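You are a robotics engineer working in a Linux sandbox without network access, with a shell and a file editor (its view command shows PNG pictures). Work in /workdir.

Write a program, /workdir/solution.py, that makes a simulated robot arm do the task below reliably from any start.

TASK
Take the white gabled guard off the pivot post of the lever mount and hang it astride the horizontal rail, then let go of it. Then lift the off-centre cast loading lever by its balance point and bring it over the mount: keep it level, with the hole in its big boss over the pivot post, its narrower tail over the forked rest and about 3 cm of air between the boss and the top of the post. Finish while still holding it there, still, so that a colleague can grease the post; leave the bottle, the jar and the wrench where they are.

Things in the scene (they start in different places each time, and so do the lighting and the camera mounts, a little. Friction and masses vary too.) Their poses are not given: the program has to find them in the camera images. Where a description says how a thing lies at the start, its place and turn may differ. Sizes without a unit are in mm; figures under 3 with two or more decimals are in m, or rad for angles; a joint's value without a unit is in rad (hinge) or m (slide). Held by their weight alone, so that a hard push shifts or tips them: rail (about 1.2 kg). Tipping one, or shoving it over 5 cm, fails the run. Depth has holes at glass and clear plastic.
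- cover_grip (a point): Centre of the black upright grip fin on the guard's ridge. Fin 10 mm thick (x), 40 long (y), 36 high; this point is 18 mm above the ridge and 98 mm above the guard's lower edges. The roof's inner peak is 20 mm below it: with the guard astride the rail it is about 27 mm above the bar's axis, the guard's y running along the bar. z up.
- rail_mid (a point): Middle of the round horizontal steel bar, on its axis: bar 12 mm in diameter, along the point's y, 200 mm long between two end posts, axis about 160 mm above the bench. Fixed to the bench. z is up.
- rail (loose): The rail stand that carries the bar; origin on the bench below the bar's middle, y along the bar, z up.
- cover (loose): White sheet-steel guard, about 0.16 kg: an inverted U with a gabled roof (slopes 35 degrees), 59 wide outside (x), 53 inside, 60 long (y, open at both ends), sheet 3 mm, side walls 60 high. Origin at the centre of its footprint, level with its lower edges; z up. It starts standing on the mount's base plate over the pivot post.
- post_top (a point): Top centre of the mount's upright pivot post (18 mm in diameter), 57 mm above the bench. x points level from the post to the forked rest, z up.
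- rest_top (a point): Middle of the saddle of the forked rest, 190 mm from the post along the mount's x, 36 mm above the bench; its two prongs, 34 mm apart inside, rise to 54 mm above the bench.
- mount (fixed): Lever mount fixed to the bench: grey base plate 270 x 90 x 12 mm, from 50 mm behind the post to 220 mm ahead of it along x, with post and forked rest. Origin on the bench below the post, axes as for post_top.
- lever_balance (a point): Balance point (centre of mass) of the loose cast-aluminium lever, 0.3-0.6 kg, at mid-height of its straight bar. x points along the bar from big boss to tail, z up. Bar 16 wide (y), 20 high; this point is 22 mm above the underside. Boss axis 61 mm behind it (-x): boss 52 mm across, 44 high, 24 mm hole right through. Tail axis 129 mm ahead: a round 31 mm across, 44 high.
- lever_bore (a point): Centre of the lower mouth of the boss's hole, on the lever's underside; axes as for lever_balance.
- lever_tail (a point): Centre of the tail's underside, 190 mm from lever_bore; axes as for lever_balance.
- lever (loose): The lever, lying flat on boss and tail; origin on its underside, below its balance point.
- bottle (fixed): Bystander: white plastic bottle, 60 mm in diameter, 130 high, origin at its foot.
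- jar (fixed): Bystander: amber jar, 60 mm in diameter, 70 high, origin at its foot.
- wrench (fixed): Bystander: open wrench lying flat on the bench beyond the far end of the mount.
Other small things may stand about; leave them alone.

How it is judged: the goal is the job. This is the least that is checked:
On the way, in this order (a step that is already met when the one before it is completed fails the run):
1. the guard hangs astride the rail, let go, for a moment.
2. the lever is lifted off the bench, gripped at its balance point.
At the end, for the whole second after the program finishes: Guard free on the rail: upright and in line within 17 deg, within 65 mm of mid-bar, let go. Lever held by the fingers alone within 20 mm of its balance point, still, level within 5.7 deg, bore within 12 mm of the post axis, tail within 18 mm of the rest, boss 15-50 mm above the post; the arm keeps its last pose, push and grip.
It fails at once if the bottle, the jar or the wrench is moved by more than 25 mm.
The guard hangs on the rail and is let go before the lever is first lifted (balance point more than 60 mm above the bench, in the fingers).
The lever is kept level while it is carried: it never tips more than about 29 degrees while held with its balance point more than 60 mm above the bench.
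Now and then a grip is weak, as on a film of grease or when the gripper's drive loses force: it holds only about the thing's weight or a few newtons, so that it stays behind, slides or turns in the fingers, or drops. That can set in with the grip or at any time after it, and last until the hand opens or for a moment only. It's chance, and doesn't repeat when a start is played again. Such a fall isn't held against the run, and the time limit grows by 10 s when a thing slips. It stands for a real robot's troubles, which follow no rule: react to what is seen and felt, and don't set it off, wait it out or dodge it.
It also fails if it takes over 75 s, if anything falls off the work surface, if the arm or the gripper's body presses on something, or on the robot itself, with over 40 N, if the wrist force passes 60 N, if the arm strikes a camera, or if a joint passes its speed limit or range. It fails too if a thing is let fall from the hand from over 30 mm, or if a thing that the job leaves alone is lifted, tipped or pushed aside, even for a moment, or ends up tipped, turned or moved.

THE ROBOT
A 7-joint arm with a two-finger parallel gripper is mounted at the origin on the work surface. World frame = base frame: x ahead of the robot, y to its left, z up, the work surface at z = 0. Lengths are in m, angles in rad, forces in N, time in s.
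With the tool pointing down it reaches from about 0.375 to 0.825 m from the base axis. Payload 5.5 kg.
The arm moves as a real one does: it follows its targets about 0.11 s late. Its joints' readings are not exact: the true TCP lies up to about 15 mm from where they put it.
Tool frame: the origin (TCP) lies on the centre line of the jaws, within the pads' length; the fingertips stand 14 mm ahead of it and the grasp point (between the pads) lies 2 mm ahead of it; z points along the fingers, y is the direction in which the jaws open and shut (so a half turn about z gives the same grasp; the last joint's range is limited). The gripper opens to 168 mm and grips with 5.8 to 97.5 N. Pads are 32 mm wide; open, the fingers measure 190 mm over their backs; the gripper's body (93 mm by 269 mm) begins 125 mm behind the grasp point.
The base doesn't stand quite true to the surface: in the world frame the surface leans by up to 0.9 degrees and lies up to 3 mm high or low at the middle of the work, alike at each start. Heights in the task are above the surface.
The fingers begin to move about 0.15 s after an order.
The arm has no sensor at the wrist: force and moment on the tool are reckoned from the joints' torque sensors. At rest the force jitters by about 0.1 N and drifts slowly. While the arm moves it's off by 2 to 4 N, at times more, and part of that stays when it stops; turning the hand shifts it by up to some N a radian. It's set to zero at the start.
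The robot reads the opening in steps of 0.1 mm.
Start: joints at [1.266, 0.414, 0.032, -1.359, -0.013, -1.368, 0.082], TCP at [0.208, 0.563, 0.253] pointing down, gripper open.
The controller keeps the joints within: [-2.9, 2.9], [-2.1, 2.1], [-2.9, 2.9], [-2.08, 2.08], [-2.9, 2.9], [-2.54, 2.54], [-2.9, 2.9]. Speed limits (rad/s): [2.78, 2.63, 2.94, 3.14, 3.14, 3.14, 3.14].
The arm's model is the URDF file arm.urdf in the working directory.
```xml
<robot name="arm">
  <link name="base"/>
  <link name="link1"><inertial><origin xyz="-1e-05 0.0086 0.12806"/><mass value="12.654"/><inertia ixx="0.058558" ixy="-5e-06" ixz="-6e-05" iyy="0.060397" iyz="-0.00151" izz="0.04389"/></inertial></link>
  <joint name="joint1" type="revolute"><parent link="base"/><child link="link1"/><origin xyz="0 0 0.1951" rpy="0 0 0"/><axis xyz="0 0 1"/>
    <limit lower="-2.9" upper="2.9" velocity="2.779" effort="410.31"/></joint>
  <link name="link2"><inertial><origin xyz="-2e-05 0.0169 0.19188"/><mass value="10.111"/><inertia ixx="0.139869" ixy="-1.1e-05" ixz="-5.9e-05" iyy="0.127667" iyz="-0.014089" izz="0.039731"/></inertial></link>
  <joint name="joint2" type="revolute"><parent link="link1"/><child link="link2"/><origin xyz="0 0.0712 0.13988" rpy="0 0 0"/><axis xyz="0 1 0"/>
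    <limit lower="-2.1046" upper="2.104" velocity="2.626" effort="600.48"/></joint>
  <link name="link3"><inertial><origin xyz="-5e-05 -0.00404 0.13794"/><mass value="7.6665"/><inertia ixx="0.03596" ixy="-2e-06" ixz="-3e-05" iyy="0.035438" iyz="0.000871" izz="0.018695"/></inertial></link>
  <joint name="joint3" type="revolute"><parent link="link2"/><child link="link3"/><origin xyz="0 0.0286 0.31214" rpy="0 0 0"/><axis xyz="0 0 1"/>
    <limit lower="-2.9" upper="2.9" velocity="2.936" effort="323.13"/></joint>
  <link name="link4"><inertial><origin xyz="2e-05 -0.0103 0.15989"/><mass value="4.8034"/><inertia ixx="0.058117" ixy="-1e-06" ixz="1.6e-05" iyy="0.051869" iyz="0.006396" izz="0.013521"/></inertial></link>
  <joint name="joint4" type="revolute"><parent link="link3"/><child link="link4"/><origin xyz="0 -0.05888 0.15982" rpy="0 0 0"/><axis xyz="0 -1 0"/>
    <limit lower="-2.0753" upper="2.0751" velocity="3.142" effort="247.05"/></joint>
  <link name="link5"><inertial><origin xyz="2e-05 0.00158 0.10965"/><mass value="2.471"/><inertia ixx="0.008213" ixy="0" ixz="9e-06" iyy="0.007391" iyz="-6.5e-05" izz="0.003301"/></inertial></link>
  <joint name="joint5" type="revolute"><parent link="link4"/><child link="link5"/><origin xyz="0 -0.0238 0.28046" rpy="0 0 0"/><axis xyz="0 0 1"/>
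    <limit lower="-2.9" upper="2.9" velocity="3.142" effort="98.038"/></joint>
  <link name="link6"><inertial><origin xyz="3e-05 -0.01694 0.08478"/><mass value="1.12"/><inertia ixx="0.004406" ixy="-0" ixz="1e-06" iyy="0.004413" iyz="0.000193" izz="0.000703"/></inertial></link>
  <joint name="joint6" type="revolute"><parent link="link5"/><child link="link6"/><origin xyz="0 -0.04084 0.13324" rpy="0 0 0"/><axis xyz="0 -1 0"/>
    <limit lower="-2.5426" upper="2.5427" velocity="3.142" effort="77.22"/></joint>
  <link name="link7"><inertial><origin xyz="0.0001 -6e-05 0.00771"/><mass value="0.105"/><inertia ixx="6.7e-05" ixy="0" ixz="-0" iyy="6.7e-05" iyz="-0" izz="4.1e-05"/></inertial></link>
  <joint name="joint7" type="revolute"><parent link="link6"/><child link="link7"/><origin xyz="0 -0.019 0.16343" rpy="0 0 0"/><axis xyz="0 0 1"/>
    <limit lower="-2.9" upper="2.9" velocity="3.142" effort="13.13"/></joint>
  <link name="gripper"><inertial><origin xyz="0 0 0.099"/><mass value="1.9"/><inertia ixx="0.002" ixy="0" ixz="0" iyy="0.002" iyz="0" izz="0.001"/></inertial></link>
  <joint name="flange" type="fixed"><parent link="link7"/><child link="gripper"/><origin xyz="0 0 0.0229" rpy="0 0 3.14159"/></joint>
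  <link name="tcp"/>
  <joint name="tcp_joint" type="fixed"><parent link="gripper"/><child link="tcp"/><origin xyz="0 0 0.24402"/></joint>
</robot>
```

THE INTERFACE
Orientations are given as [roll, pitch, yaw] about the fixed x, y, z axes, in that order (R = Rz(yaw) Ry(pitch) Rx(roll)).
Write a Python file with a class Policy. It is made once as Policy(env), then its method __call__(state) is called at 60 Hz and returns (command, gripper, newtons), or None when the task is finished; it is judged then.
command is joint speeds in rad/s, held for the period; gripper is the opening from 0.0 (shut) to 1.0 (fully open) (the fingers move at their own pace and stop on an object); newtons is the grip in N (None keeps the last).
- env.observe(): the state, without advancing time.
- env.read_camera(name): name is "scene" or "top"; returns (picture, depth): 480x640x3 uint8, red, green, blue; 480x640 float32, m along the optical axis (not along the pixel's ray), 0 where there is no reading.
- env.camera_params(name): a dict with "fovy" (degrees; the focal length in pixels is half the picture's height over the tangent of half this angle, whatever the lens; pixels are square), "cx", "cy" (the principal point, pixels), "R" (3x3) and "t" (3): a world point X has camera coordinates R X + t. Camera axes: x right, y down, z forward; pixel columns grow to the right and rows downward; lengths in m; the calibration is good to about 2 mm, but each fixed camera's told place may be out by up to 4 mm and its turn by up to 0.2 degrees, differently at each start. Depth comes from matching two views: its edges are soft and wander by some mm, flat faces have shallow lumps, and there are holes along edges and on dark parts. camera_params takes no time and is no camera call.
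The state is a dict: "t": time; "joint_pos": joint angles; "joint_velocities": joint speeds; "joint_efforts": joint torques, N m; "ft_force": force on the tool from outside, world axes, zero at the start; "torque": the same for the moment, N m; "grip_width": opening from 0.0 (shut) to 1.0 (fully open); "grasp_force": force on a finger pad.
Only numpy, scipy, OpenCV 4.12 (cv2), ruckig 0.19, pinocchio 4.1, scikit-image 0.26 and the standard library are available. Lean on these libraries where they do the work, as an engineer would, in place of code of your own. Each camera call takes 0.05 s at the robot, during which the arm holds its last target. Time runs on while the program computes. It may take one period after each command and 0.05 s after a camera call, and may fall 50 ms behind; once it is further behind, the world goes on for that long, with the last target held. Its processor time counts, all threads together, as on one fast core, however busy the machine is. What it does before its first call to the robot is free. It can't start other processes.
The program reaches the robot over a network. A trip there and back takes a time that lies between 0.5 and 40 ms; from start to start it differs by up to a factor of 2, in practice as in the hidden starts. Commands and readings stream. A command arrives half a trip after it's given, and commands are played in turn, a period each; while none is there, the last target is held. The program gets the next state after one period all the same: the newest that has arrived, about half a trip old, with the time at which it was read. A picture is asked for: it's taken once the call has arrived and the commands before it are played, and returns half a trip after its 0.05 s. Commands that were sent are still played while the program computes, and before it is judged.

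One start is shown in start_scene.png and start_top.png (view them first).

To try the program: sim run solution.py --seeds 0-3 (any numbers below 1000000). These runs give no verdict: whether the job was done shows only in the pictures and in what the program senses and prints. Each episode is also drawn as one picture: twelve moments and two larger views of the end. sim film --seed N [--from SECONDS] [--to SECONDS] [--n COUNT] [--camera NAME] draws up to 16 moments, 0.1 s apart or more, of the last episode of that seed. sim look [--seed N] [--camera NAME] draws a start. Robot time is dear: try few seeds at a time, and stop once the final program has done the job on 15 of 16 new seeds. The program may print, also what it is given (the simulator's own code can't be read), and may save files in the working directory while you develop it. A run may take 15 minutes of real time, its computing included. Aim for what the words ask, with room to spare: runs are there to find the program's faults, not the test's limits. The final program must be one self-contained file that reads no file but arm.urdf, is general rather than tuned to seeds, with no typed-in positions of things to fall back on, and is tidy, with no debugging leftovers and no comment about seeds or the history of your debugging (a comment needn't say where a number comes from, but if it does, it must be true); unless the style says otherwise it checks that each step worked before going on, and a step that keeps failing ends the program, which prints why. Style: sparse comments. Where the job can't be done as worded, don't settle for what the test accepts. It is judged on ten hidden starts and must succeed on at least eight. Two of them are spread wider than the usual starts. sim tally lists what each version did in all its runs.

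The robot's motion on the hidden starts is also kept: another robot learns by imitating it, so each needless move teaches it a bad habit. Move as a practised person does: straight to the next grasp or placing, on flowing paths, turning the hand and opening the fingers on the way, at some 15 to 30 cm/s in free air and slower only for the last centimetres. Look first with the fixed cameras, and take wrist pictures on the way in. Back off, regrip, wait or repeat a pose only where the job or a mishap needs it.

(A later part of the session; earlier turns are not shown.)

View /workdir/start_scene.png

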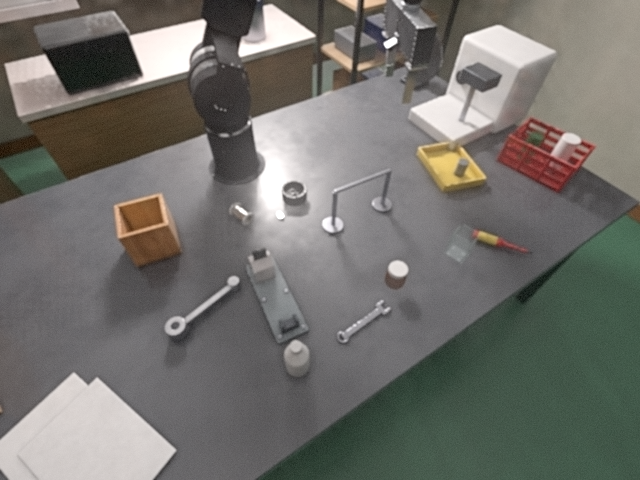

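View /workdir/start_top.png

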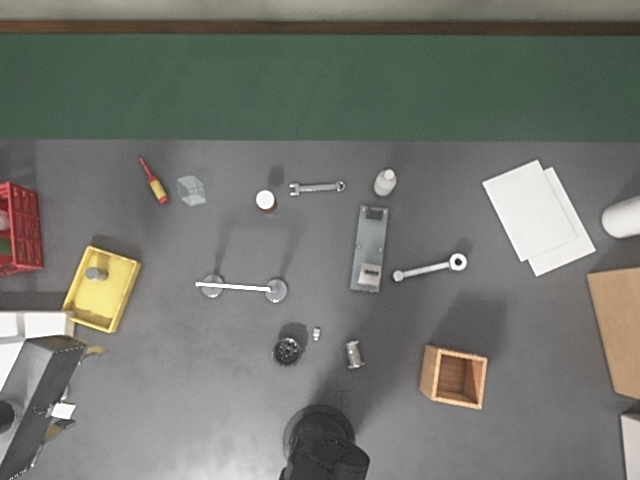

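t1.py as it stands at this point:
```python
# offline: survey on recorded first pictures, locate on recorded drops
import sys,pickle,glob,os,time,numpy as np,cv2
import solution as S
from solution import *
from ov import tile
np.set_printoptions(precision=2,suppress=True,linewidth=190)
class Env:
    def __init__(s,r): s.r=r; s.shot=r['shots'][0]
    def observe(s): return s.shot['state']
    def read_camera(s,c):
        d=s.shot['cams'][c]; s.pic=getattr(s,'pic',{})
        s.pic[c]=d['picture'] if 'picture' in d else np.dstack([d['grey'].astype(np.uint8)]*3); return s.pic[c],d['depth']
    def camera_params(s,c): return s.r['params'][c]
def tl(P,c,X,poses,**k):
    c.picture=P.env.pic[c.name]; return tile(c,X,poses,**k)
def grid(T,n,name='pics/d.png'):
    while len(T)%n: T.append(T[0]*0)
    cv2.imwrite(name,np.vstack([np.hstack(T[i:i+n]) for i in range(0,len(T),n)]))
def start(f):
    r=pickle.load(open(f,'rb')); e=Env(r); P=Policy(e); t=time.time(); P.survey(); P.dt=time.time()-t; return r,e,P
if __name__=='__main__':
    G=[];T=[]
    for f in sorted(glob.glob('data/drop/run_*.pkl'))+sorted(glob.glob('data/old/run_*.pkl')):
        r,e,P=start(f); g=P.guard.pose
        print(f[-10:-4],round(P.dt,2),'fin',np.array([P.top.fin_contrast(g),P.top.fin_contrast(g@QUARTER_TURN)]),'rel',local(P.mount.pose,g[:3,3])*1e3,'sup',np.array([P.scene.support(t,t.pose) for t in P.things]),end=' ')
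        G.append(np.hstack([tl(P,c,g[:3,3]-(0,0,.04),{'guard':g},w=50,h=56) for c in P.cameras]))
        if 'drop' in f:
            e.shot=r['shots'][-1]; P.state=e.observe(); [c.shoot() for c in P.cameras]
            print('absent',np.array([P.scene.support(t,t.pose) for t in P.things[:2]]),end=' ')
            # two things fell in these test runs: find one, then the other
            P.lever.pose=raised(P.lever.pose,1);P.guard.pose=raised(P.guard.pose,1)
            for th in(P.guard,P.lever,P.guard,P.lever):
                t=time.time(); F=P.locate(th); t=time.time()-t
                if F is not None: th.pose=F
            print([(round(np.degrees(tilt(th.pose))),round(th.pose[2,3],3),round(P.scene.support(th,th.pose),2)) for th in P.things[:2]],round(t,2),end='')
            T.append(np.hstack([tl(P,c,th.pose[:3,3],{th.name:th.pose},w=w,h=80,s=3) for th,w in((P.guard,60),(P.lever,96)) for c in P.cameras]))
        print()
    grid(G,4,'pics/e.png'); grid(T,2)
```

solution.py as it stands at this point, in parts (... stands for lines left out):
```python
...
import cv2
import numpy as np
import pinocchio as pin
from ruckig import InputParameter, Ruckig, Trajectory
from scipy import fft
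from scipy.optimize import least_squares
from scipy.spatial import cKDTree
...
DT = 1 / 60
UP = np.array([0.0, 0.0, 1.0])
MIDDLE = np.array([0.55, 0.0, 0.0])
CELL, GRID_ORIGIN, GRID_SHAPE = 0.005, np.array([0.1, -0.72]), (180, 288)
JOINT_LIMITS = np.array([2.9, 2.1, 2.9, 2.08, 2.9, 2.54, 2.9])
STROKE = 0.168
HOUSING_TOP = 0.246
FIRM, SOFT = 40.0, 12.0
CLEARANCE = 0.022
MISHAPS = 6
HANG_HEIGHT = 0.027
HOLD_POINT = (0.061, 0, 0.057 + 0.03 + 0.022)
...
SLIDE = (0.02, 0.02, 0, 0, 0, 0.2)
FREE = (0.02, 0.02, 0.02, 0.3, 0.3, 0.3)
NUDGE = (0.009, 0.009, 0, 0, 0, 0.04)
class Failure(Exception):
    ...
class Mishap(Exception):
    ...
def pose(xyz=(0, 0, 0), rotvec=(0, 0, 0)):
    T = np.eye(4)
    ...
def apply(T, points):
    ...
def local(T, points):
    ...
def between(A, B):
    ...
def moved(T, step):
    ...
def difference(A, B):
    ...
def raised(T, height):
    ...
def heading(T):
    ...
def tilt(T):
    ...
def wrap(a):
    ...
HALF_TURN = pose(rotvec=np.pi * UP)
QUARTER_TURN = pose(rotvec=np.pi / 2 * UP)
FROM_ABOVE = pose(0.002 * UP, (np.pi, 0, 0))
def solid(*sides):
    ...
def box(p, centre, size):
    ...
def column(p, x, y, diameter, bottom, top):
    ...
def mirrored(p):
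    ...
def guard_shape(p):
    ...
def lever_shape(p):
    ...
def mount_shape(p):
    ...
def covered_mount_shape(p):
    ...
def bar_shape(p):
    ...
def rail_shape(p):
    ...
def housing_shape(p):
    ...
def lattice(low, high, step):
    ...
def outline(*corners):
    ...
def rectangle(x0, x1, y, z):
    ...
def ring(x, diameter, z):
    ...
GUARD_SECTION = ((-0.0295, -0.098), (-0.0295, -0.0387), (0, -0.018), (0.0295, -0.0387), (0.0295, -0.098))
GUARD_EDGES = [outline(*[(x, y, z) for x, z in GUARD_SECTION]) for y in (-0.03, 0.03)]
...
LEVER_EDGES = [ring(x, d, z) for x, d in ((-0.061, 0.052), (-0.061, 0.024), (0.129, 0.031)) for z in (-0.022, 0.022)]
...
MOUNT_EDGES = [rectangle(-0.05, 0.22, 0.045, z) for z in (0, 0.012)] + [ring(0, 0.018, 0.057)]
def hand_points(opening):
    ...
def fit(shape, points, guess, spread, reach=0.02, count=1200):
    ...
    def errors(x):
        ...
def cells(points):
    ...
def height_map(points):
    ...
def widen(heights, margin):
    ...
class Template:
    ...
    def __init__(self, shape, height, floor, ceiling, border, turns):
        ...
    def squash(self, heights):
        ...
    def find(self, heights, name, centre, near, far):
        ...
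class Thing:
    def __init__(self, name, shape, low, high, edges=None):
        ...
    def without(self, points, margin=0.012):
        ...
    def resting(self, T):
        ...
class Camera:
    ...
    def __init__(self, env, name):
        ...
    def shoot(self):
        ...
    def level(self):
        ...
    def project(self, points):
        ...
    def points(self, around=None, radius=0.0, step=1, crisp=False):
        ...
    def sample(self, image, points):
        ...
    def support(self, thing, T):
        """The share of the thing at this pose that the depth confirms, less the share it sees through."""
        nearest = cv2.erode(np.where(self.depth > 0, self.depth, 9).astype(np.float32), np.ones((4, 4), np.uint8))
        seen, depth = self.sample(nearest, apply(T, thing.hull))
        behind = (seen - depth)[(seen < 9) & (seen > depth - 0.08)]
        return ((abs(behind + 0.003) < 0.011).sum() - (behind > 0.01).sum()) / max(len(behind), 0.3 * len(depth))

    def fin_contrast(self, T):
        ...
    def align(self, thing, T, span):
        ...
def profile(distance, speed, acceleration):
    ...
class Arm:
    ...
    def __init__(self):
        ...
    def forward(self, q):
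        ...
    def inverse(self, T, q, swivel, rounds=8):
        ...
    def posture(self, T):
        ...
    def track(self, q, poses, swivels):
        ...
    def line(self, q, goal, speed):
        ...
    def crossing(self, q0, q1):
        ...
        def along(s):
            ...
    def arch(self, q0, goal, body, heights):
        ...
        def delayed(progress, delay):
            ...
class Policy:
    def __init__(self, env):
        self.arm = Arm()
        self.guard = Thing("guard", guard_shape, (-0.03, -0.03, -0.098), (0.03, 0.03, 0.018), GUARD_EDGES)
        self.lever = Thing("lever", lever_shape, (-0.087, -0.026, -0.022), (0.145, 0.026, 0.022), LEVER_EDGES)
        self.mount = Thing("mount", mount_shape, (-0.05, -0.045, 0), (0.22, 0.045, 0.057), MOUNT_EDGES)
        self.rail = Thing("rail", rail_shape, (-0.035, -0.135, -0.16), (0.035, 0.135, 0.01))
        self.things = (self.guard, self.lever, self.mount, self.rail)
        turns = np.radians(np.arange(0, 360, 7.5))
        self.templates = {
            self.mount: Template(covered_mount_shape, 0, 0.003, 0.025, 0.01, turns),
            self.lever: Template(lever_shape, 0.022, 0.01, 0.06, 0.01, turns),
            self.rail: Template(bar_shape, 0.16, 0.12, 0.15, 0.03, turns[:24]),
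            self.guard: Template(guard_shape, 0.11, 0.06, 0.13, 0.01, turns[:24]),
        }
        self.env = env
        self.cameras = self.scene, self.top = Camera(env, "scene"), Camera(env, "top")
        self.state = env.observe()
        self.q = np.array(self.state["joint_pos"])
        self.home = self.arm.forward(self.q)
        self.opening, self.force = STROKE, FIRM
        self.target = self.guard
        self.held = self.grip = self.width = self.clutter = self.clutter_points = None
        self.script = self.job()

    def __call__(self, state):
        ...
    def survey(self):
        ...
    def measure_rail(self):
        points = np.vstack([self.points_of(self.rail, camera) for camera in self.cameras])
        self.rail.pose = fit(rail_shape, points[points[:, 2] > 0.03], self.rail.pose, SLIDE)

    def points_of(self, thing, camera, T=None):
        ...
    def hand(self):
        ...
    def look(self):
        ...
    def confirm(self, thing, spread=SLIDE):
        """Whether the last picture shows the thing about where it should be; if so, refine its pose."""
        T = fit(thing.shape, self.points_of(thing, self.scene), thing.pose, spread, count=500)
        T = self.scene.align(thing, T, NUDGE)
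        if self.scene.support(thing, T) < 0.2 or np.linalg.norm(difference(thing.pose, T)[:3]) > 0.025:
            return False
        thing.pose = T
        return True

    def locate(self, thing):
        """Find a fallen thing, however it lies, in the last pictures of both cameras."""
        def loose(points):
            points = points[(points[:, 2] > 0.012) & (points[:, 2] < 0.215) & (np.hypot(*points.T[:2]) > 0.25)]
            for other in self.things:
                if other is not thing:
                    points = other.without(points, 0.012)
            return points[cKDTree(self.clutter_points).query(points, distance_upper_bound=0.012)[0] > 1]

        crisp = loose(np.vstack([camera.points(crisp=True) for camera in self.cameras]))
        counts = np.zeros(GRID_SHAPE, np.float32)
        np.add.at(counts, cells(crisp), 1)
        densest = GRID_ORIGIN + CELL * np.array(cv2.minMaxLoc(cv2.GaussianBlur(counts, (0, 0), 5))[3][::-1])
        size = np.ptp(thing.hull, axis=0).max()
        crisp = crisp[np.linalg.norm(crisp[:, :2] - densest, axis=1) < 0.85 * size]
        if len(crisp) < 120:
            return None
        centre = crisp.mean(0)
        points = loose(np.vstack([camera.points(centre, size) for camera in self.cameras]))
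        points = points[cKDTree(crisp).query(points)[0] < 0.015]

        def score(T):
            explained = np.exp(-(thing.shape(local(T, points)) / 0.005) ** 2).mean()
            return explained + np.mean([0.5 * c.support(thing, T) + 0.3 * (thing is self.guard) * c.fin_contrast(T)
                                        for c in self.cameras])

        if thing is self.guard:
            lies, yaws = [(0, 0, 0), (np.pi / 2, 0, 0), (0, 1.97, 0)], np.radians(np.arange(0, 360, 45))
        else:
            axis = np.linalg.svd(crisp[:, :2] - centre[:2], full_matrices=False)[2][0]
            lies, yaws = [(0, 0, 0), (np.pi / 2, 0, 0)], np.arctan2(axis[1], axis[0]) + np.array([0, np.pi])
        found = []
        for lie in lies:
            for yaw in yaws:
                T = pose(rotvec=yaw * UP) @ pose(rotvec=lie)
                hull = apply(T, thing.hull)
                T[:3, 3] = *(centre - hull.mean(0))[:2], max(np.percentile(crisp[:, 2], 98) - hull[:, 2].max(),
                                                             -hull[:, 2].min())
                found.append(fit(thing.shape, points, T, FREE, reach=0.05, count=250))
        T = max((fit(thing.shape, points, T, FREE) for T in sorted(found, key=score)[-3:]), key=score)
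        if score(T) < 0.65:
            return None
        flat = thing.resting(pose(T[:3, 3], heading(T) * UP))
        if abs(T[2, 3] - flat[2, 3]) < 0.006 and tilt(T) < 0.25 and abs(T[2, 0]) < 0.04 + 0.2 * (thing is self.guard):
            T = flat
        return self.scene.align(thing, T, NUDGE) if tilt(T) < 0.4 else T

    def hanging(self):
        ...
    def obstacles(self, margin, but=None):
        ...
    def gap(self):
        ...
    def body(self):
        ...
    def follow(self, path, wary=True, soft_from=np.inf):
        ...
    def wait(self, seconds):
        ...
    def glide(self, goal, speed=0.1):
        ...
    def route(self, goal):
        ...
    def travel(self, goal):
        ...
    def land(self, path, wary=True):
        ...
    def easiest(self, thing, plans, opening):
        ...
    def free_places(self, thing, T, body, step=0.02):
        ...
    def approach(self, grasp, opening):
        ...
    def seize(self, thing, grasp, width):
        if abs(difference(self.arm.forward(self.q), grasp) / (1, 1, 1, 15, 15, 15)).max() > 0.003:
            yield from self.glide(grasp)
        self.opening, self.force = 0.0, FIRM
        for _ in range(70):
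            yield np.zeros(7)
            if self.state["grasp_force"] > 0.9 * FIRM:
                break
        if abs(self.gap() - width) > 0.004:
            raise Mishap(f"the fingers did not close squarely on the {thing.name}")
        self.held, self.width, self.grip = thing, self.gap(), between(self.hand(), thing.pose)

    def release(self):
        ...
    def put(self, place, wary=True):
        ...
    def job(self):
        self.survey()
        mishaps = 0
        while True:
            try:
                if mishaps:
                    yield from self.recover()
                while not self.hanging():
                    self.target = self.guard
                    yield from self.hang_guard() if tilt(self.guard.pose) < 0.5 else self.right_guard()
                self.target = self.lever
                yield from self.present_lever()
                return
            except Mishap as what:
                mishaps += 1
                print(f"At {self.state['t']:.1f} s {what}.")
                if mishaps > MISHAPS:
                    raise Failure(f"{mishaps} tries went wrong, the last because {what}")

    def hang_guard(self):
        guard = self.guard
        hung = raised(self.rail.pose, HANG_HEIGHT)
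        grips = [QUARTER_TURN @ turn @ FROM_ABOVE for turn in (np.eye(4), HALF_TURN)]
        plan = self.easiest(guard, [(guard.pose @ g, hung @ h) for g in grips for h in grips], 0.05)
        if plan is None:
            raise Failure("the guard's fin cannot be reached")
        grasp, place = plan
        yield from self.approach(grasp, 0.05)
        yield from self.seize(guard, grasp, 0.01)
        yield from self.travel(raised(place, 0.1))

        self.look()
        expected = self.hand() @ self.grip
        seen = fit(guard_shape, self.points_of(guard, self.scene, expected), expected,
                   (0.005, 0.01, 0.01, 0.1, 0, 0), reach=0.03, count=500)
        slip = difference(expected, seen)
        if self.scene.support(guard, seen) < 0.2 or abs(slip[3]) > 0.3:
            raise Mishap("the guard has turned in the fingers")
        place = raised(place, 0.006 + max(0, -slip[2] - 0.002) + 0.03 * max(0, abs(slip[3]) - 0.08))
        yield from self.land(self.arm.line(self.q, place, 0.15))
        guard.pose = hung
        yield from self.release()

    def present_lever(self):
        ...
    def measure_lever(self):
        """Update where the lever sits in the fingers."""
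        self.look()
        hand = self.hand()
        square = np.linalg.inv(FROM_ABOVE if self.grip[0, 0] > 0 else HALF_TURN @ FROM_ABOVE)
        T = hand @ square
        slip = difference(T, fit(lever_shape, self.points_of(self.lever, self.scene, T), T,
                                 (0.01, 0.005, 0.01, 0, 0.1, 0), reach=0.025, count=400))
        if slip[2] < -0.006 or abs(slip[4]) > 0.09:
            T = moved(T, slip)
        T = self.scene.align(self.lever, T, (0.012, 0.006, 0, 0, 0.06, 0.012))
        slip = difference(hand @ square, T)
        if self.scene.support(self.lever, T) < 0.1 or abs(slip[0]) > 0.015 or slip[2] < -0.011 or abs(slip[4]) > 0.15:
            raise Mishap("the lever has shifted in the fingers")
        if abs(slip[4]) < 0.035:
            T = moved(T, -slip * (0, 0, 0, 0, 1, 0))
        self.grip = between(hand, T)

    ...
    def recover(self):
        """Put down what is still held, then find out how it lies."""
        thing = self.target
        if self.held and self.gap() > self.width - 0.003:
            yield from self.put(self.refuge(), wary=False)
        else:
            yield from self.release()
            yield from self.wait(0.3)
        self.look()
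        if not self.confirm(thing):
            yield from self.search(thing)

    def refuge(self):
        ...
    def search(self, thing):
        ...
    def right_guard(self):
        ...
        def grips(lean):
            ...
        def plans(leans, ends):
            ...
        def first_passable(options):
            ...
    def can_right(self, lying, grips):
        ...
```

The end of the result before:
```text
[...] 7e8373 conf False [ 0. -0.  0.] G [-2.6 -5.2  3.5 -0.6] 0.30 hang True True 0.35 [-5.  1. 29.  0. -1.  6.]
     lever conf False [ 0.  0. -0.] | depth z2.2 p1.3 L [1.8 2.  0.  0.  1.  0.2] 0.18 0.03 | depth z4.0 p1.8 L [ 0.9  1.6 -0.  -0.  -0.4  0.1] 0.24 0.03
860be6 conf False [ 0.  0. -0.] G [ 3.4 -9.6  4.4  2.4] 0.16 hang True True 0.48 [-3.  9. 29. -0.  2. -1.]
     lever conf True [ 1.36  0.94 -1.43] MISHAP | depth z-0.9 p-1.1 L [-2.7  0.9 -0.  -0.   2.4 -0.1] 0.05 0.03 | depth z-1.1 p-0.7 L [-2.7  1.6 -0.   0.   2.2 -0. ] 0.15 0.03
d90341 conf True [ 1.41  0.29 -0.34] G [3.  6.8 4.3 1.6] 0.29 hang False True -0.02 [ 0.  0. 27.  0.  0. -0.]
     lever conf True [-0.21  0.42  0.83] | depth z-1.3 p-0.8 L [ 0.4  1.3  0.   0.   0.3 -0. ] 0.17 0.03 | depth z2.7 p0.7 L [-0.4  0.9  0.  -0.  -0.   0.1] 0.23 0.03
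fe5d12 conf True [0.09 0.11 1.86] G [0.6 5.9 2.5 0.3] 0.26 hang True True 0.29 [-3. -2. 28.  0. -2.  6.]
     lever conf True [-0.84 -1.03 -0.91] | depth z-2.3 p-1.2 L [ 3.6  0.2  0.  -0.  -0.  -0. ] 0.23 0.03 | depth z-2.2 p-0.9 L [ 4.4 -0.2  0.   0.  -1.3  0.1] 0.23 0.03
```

```bash
cd /workdir; python3 - <<'E'
s=open('solution.py').read()
def rep(a,b):
    global s
    assert s.count(a)==1,a
    s=s.replace(a,b)
rep("return ((abs(behind + 0.003) < 0.011).sum() - (behind > 0.01).sum()) /","return ((abs(behind) < 0.015).sum() - (behind > 0.02).sum()) /")
rep("self.rail.pose, SLIDE)","self.rail.pose, (0.02, 0.02, 0.003, 0, 0, 0.2))")
rep("0.006 + max(0, -slip[2] - 0.002) +","0.005 + max(0, -slip[2]) +")
rep('''        if score(T) < 0.65:
            return None
''','''        if score(T) < 0.65:
            return None
        if thing is self.lever and T[2, 2] < 0:
            T = T @ pose(rotvec=(np.pi, 0, 0))
''')
a=s.index('        square = np.linalg.inv(');b=s.index('    # Mending')
s=s[:a]+'''        square = hand @ np.linalg.inv(FROM_ABOVE if self.grip[0, 0] > 0 else HALF_TURN @ FROM_ABOVE)
        points = self.points_of(self.lever, self.scene, square)
        slip = difference(square, fit(lever_shape, points, square, (0.01, 0.005, 0.01, 0, 0.1, 0), 0.025, 400))
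        # Slips no larger than the depth's own errors are discounted.
        slip *= slip ** 2 / (slip ** 2 + np.array([0.01, 0.01, 0.006, 1, 0.09, 1]) ** 2)
        T = self.scene.align(self.lever, moved(square, slip), (0.012, 0.006, 0, 0, 0.06, 0.012))
        slip = difference(square, T)
        if abs(slip[4]) < 0.055:
            T = self.scene.align(self.lever, moved(square, slip * (1, 1, 1, 0, 0, 0)), (0.006, 0.004, 0, 0, 0, 0.012))
        if self.scene.support(self.lever, T) < 0 or abs(slip[0]) > 0.014 or slip[2] < -0.01 or abs(slip[4]) > 0.15:
            raise Mishap("the lever has shifted in the fingers")
        self.grip = between(hand, T)

'''+s[b:]
rep("if abs(self.gap() - width) > 0.004:\n","if abs(self.gap() - width) > 0.003:\n            self.missed = True\n")
rep("        self.target = self.guard\n        self.held =","        self.target, self.missed = self.guard, False\n        self.held =")
rep('''            yield from self.wait(0.3)
        self.look()
        if not self.confirm(thing):
''','''            yield from self.wait(0.3)
        self.look()
        if self.missed or not self.confirm(thing):
            self.missed = False
''')
rep("self.scene.support(thing, T) < 0.2 or","self.scene.support(thing, T) < 0.15 or")
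rep("self.scene.support(guard, seen) < 0.2 or","self.scene.support(guard, seen) < 0 or")
open('solution.py','w').write(s)
E
OMP_NUM_THREADS=1 python3 t1.py | sed 's/np.float64//g' | cut -c1-12,65-200;OMP_NUM_THREADS=1 python3 t2.py
cat > t3.py <<'E'
# kinematic dry run of the righting and normal steps on recorded drops
from t1 import *
def play(P,g):
    n=0;worst=0
    while 1:
        t=time.time(); v=next(g,None); worst=max(worst,time.time()-t)
        if v is None: return round(n/60,1),round(worst,2)
        n+=1; P.state=dict(P.state,joint_pos=P.q,grip_width=max(P.opening,P.w)/STROKE,grasp_force=P.force)
for f in sorted(glob.glob('data/drop/run_*.pkl')):
    r,e,P=start(f); l0=P.lever.pose
    e.shot=r['shots'][-1]; P.state=e.observe(); [c.shoot() for c in P.cameras]; P.q=P.state['joint_pos'].copy()
    P.lever.pose=raised(P.lever.pose,1);P.guard.pose=raised(P.guard.pose,1)
    for th in(P.guard,P.lever,P.guard,P.lever):
        F=P.locate(th)
        if F is not None: th.pose=F
    if P.guard.pose[2,3]>1: continue
    l1=P.lever.pose; P.lever.pose=l0
    P.look=lambda:None; P.confirm=lambda *a:True; P.scene.support=lambda *a:1; P.points_of=lambda *a:np.zeros((0,3)); P.measure_lever=lambda:None
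    print(f[-10:-4],P.guard.pose[:3,3],'fin dir',P.guard.pose[:3,2],end=' ')
    try:
        for k in range(4):
            if tilt(P.guard.pose)<.5: break
            P.w=.06; print('right',play(P,P.right_guard()),P.guard.pose[:2,3],round(np.degrees(tilt(P.guard.pose))),end=' ')
        if not P.hanging(): P.w=.01; print('hang',play(P,P.hang_guard()),end=' ')
        P.lever.pose=l1; P.w=.016; P.target=P.lever; print('lever',play(P,P.present_lever()))
    except (Failure,Mishap) as x: print('FAIL',x)
E
OMP_NUM_THREADS=1 python3 t3.py
```

```text
05b877 0.18 25 0.43 0.65 0.31] absent [-0.65  0.32] [(89, (0.029), (0.67)), (0, (0.022), (0.42))] 0.14
075059 0.17  0.5  0.64 0.26] absent [-0.62  0.22] [(113, (0.012), (0.64)), (88, (0.037), (0.4))] 0.2
17eceb 0.17 6  0.53  0.65 -0.4 ] absent [-0.31  0.15] [(90, (0.027), (0.64)), (3, (0.074), (0.39))] 0.13
212468 0.18 33 0.48 0.68 0.21] absent [0.16 0.11] [(0, (1.11), (-1.0)), (0, (1.022), (-1.0))] 0.13
27d0dd 0.17 39 0.34 0.62 0.13] absent [-0.61  0.11] [(86, (0.028), (0.5)), (0, (0.022), (0.47))] 0.14
443835 0.18 29 0.52 0.66 0.32] absent [-0.29  0.16] [(111, (0.014), (0.54)), (8, (0.046), (0.43))] 0.13
83598c 0.16 0.41 0.66 0.23] absent [-0.57  0.12] [(90, (0.041), (0.64)), (82, (0.021), (0.44))] 0.2
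945200 0.17 4  0.28 0.68 0.26] absent [-0.62  0.03] [(91, (0.028), (0.53)), (0, (0.022), (0.4))] 0.19
a486c2 0.18  0.34 0.64 0.22] absent [-0.66  0.05] [(90, (0.041), (0.51)), (0, (0.022), (0.49))] 0.16
dad287 0.16 34 0.46 0.64 0.23] absent [0.24 0.54] [(2, (0.111), (0.29)), (0, (0.022), (0.45))] 0.2
db67cf 0.17  0.45 0.65 0.33] absent [-0.59  0.06] [(6, (0.191), (0.4)), (0, (0.022), (0.39))] 0.16
e6e229 0.17 32 0.55 0.66 0.27] absent [-0.61  0.61] [(91, (0.028), (0.68)), (0, (0.022), (0.55))] 0.2
0aa331 0.15 54 0.41 0.67 0.35] 
1338c4 0.16 43 0.43 0.68 0.17] 
45ec62 0.17 48 0.43 0.65 0.26] 
480708 0.17 41 0.57 0.65 0.26] 
4e0cbc 0.17 27 0.41 0.63 0.3 ] 
5bc69b 0.16 49 0.55 0.67 0.28] 
640c0b 0.17 38 0.43 0.66 0.18] 
7602e2 0.17 31 0.33 0.65 0.29] 
7e8373 0.16 25 0.41 0.66 0.25] 
860be6 0.17 38 0.39 0.67 0.23] 
d90341 0.16 46 0.42 0.65 0.25] 
fe5d12 0.17 0.42 0.67 0.2 ] 
0aa331 conf True [-0.6  -0.34 -2.85] G [-2.5 22.9  7.6  2.9] -0.61 hang False True -0.74 [ 0.  0. 27.  0. -0.  0.]
     lever conf True [ 1.06  1.91 -1.06] | depth z4.6 p5.2 L [-1.3 -2.   1.9  0.  -0.  -0. ] 0.34 0.03 | depth z1.9 p4.1 L [-2.  -1.1  0.3  0.  -0.  -0.1] 0.33 0.03
1338c4 conf True [-0.57  1.76  1.85] G [2.4 7.8 4.6 0.5] 0.28 hang True False 0.25 [ 4.  4. 39. -0.  2.  5.]
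     lever conf True [-0.24 -0.33  0.16] | depth z-6.6 p-3.2 L [ 4.   4.4 -3.6  0.   0.   0. ] 0.35 0.04 | depth z-2.9 p-1.5 L [ 3.4  2.8 -0.6 -0.  -0.  -0.1] 0.38 0.03
45ec62 conf True [ 0.64 -0.26 -3.21] G [-3.9  5.   1.9 -3. ] 0.51 hang True False 0.61 [-5.  1. 42. -0. -1. -2.]
     lever conf True [-0.25 -0.21 -0.06] | depth z-5.8 p0.2 L [10.5  0.5 -2.8 -0.   0.  -0.1] 0.45 0.04 | depth z-5.6 p0.3 L [10.   1.6 -2.6  0.  -0.  -0.2] 0.45 0.03
480708 conf True [ 0.88  3.47 -5.58] G [ 3.9 -5.7  4.3  1.3] 0.32 hang True False 0.31 [  3. -10.  41.  -0.   0.   2.]
     lever conf True [-0.61  0.21  0.3 ] | depth z-1.6 p0.7 L [-0.9 -0.3 -0.1 -0.  -0.   0.1] 0.20 0.03 | depth z-2.4 p0.1 L [-1.1 -0.8 -0.3 -0.   0.   0. ] 0.19 0.03
4e0cbc conf True [-0.84  0.41 -2.39] G [ 3.  -3.8  1.6 -4.5] 0.23 hang True False 0.59 [-2.  5. 42.  0. -2. -1.]
     lever conf True [ 0.7   0.3  -0.33] | depth z1.6 p2.0 L [-1.3  1.   0.1 -0.   0.  -0.1] 0.26 0.03 | depth z3.4 p2.2 L [-1.9  0.3  0.8 -0.  -0.  -0.1] 0.31 0.03
5bc69b conf True [ 0.54 -0.46 -4.54] G [ 4.5 -7.2  4.5 -1.3] 0.29 hang True False 0.52 [-3.  6. 42.  0.  0.  0.]
     lever conf True [-0.05  0.88 -0.58] | depth z1.1 p1.8 L [ 1.1  0.3  0.  -0.   0.  -0.1] 0.31 0.03 | depth z-0.4 p1.0 L [ 1.3  0.7 -0.  -0.  -0.  -0.2] 0.24 0.03
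640c0b conf True [-1.97 -0.34 -3.18] G [ 4.5 -2.   2.  -1.5] 0.42 hang True False 0.23 [ 5. -8. 40.  0.  2. -0.]
     lever conf True [-0.32  0.38 -0.  ] | depth z-0.5 p0.0 L [-1.1 -1.  -0.  -0.   0.   0.1] 0.40 0.03 | depth z-0.3 p0.0 L [-2.  -2.3 -0.   0.   0.   0.1] 0.31 0.03
7602e2 conf True [-0.8   0.07  3.8 ] G [ 5.5 -6.5  1.6 -1.3] 0.24 hang True False 0.58 [-3.  7. 42.  0.  1.  0.]
     lever conf True [-1.68  0.1  -0.47] | depth z-1.7 p0.2 L [ 9.4 -1.8 -0.1 -0.   0.   0.2] 0.33 0.04 | depth z-2.6 p-0.5 L [ 8.8 -0.7 -0.4 -0.  -0.   0.3] 0.36 0.03
7e8373 conf True [ 0.24 -1.16  3.55] G [-2.6 -5.2  3.5 -0.6] 0.33 hang True False 0.39 [-5.  0. 43.  0. -2.  6.]
     lever conf True [-0.62 -0.4  -0.  ] | depth z2.2 p1.3 L [ 2.4  1.9  0.3 -0.  -0.  -0. ] 0.33 0.03 | depth z4.0 p1.8 L [2.1 1.3 1.2 0.  0.  0.1] 0.27 0.03
860be6 conf True [-0.14 -0.7   2.13] G [ 3.4 -9.6  4.4  2.4] 0.20 hang True False 0.58 [-3.  9. 43. -0.  2.  0.]
     lever conf True [ 1.36  0.94 -1.43] | depth z-0.9 p-1.1 L [-0.4 -0.2 -0.   0.  -0.  -0.1] 0.18 0.03 | depth z-1.1 p-0.7 L [-0.6  1.1 -0.   0.  -0.  -0.2] 0.27 0.03
d90341 conf True [ 1.41  0.29 -0.34] G [2.9 6.9 4.3 1.6] 0.33 hang True False 0.26 [ 2.  2. 42. -0.  2.  6.]
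     lever conf True [-0.21  0.42  0.83] | depth z-1.3 p-0.8 L [ 0.2  1.7 -0.1 -0.   0.  -0.1] 0.22 0.03 | depth z2.7 p0.7 L [-0.5  0.8  0.5 -0.  -0.  -0.1] 0.27 0.03
fe5d12 conf True [0.09 0.11 1.86] G [0.7 5.8 2.4 0.5] 0.30 hang True False 0.28 [-3. -3. 42.  0. -2.  7.]
     lever conf True [-0.84 -1.03 -0.91] | depth z-2.3 p-1.2 L [ 3.5  0.3 -0.3 -0.   0.  -0.1] 0.32 0.03 | depth z-2.2 p-0.9 L [ 3.3  0.8 -0.3  0.  -0.   0.1] 0.36 0.03
05b877 [0.38 0.16 0.03] fin dir [-0.84 -0.54  0.02] right (4.7, 0.48) [0.42 0.22] 89 right (7.6, 0.57) [0.42 0.22] 0 hang (6.2, 0.01) lever (7.2, 0.01)
075059 [0.69 0.13 0.01] fin dir [ 0.92 -0.11 -0.38] right (5.5, 0.55) [0.62 0.1 ] 113 right (7.2, 0.23) [0.58 0.1 ] 0 hang (6.8, 0.01) FAIL the lever lies on its side and cannot be lifted level
17eceb [0.58 0.13 0.03] fin dir [ 0.83  0.56 -0.01] right (7.1, 0.26) [0.58 0.14] 0 hang (7.1, 0.01) lever (5.0, 0.01)
27d0dd [0.42 0.08 0.03] fin dir [-0.04  1.    0.07] right (7.6, 0.36) [0.46 0.06] 0 hang (6.0, 0.01) lever (5.8, 0.02)
443835 [0.54 0.11 0.01] fin dir [ 0.73 -0.59 -0.35] right (7.4, 0.23) [0.54 0.14] 0 hang (6.9, 0.01) lever (5.0, 0.01)
83598c [0.6  0.09 0.04] fin dir [0.74 0.67 0.  ] right (7.6, 0.22) [ 0.62 -0.1 ] 0 hang (6.7, 0.01) FAIL the lever lies on its side and cannot be lifted level
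945200 [ 0.4  -0.32  0.03] fin dir [-0.39 -0.92 -0.02] right (7.7, 0.53) [ 0.42 -0.46] 91 right (6.7, 0.19) [ 0.34 -0.5 ] 0 hang (7.0, 0.01) lever (6.5, 0.01)
a486c2 [ 0.61 -0.1   0.04] fin dir [ 0.85 -0.53  0.  ] right (7.8, 0.14) [ 0.58 -0.18] 0 hang (6.8, 0.01) lever (5.5, 0.01)
dad287 [0.46 0.13 0.11] fin dir [-0.   -0.04  1.  ] hang (5.8, 0.01) lever (7.7, 0.02)
db67cf [ 0.47 -0.39  0.19] fin dir [-0.09 -0.04  1.  ] hang (7.0, 0.02) lever (6.1, 0.01)
e6e229 [0.67 0.11 0.03] fin dir [ 0.99 -0.14 -0.02] right (5.1, 0.46) [0.62 0.1 ] 91 right (5.8, 0.19) [0.62 0.14] 0 hang (6.9, 0.01) lever (7.0, 0.02)
```

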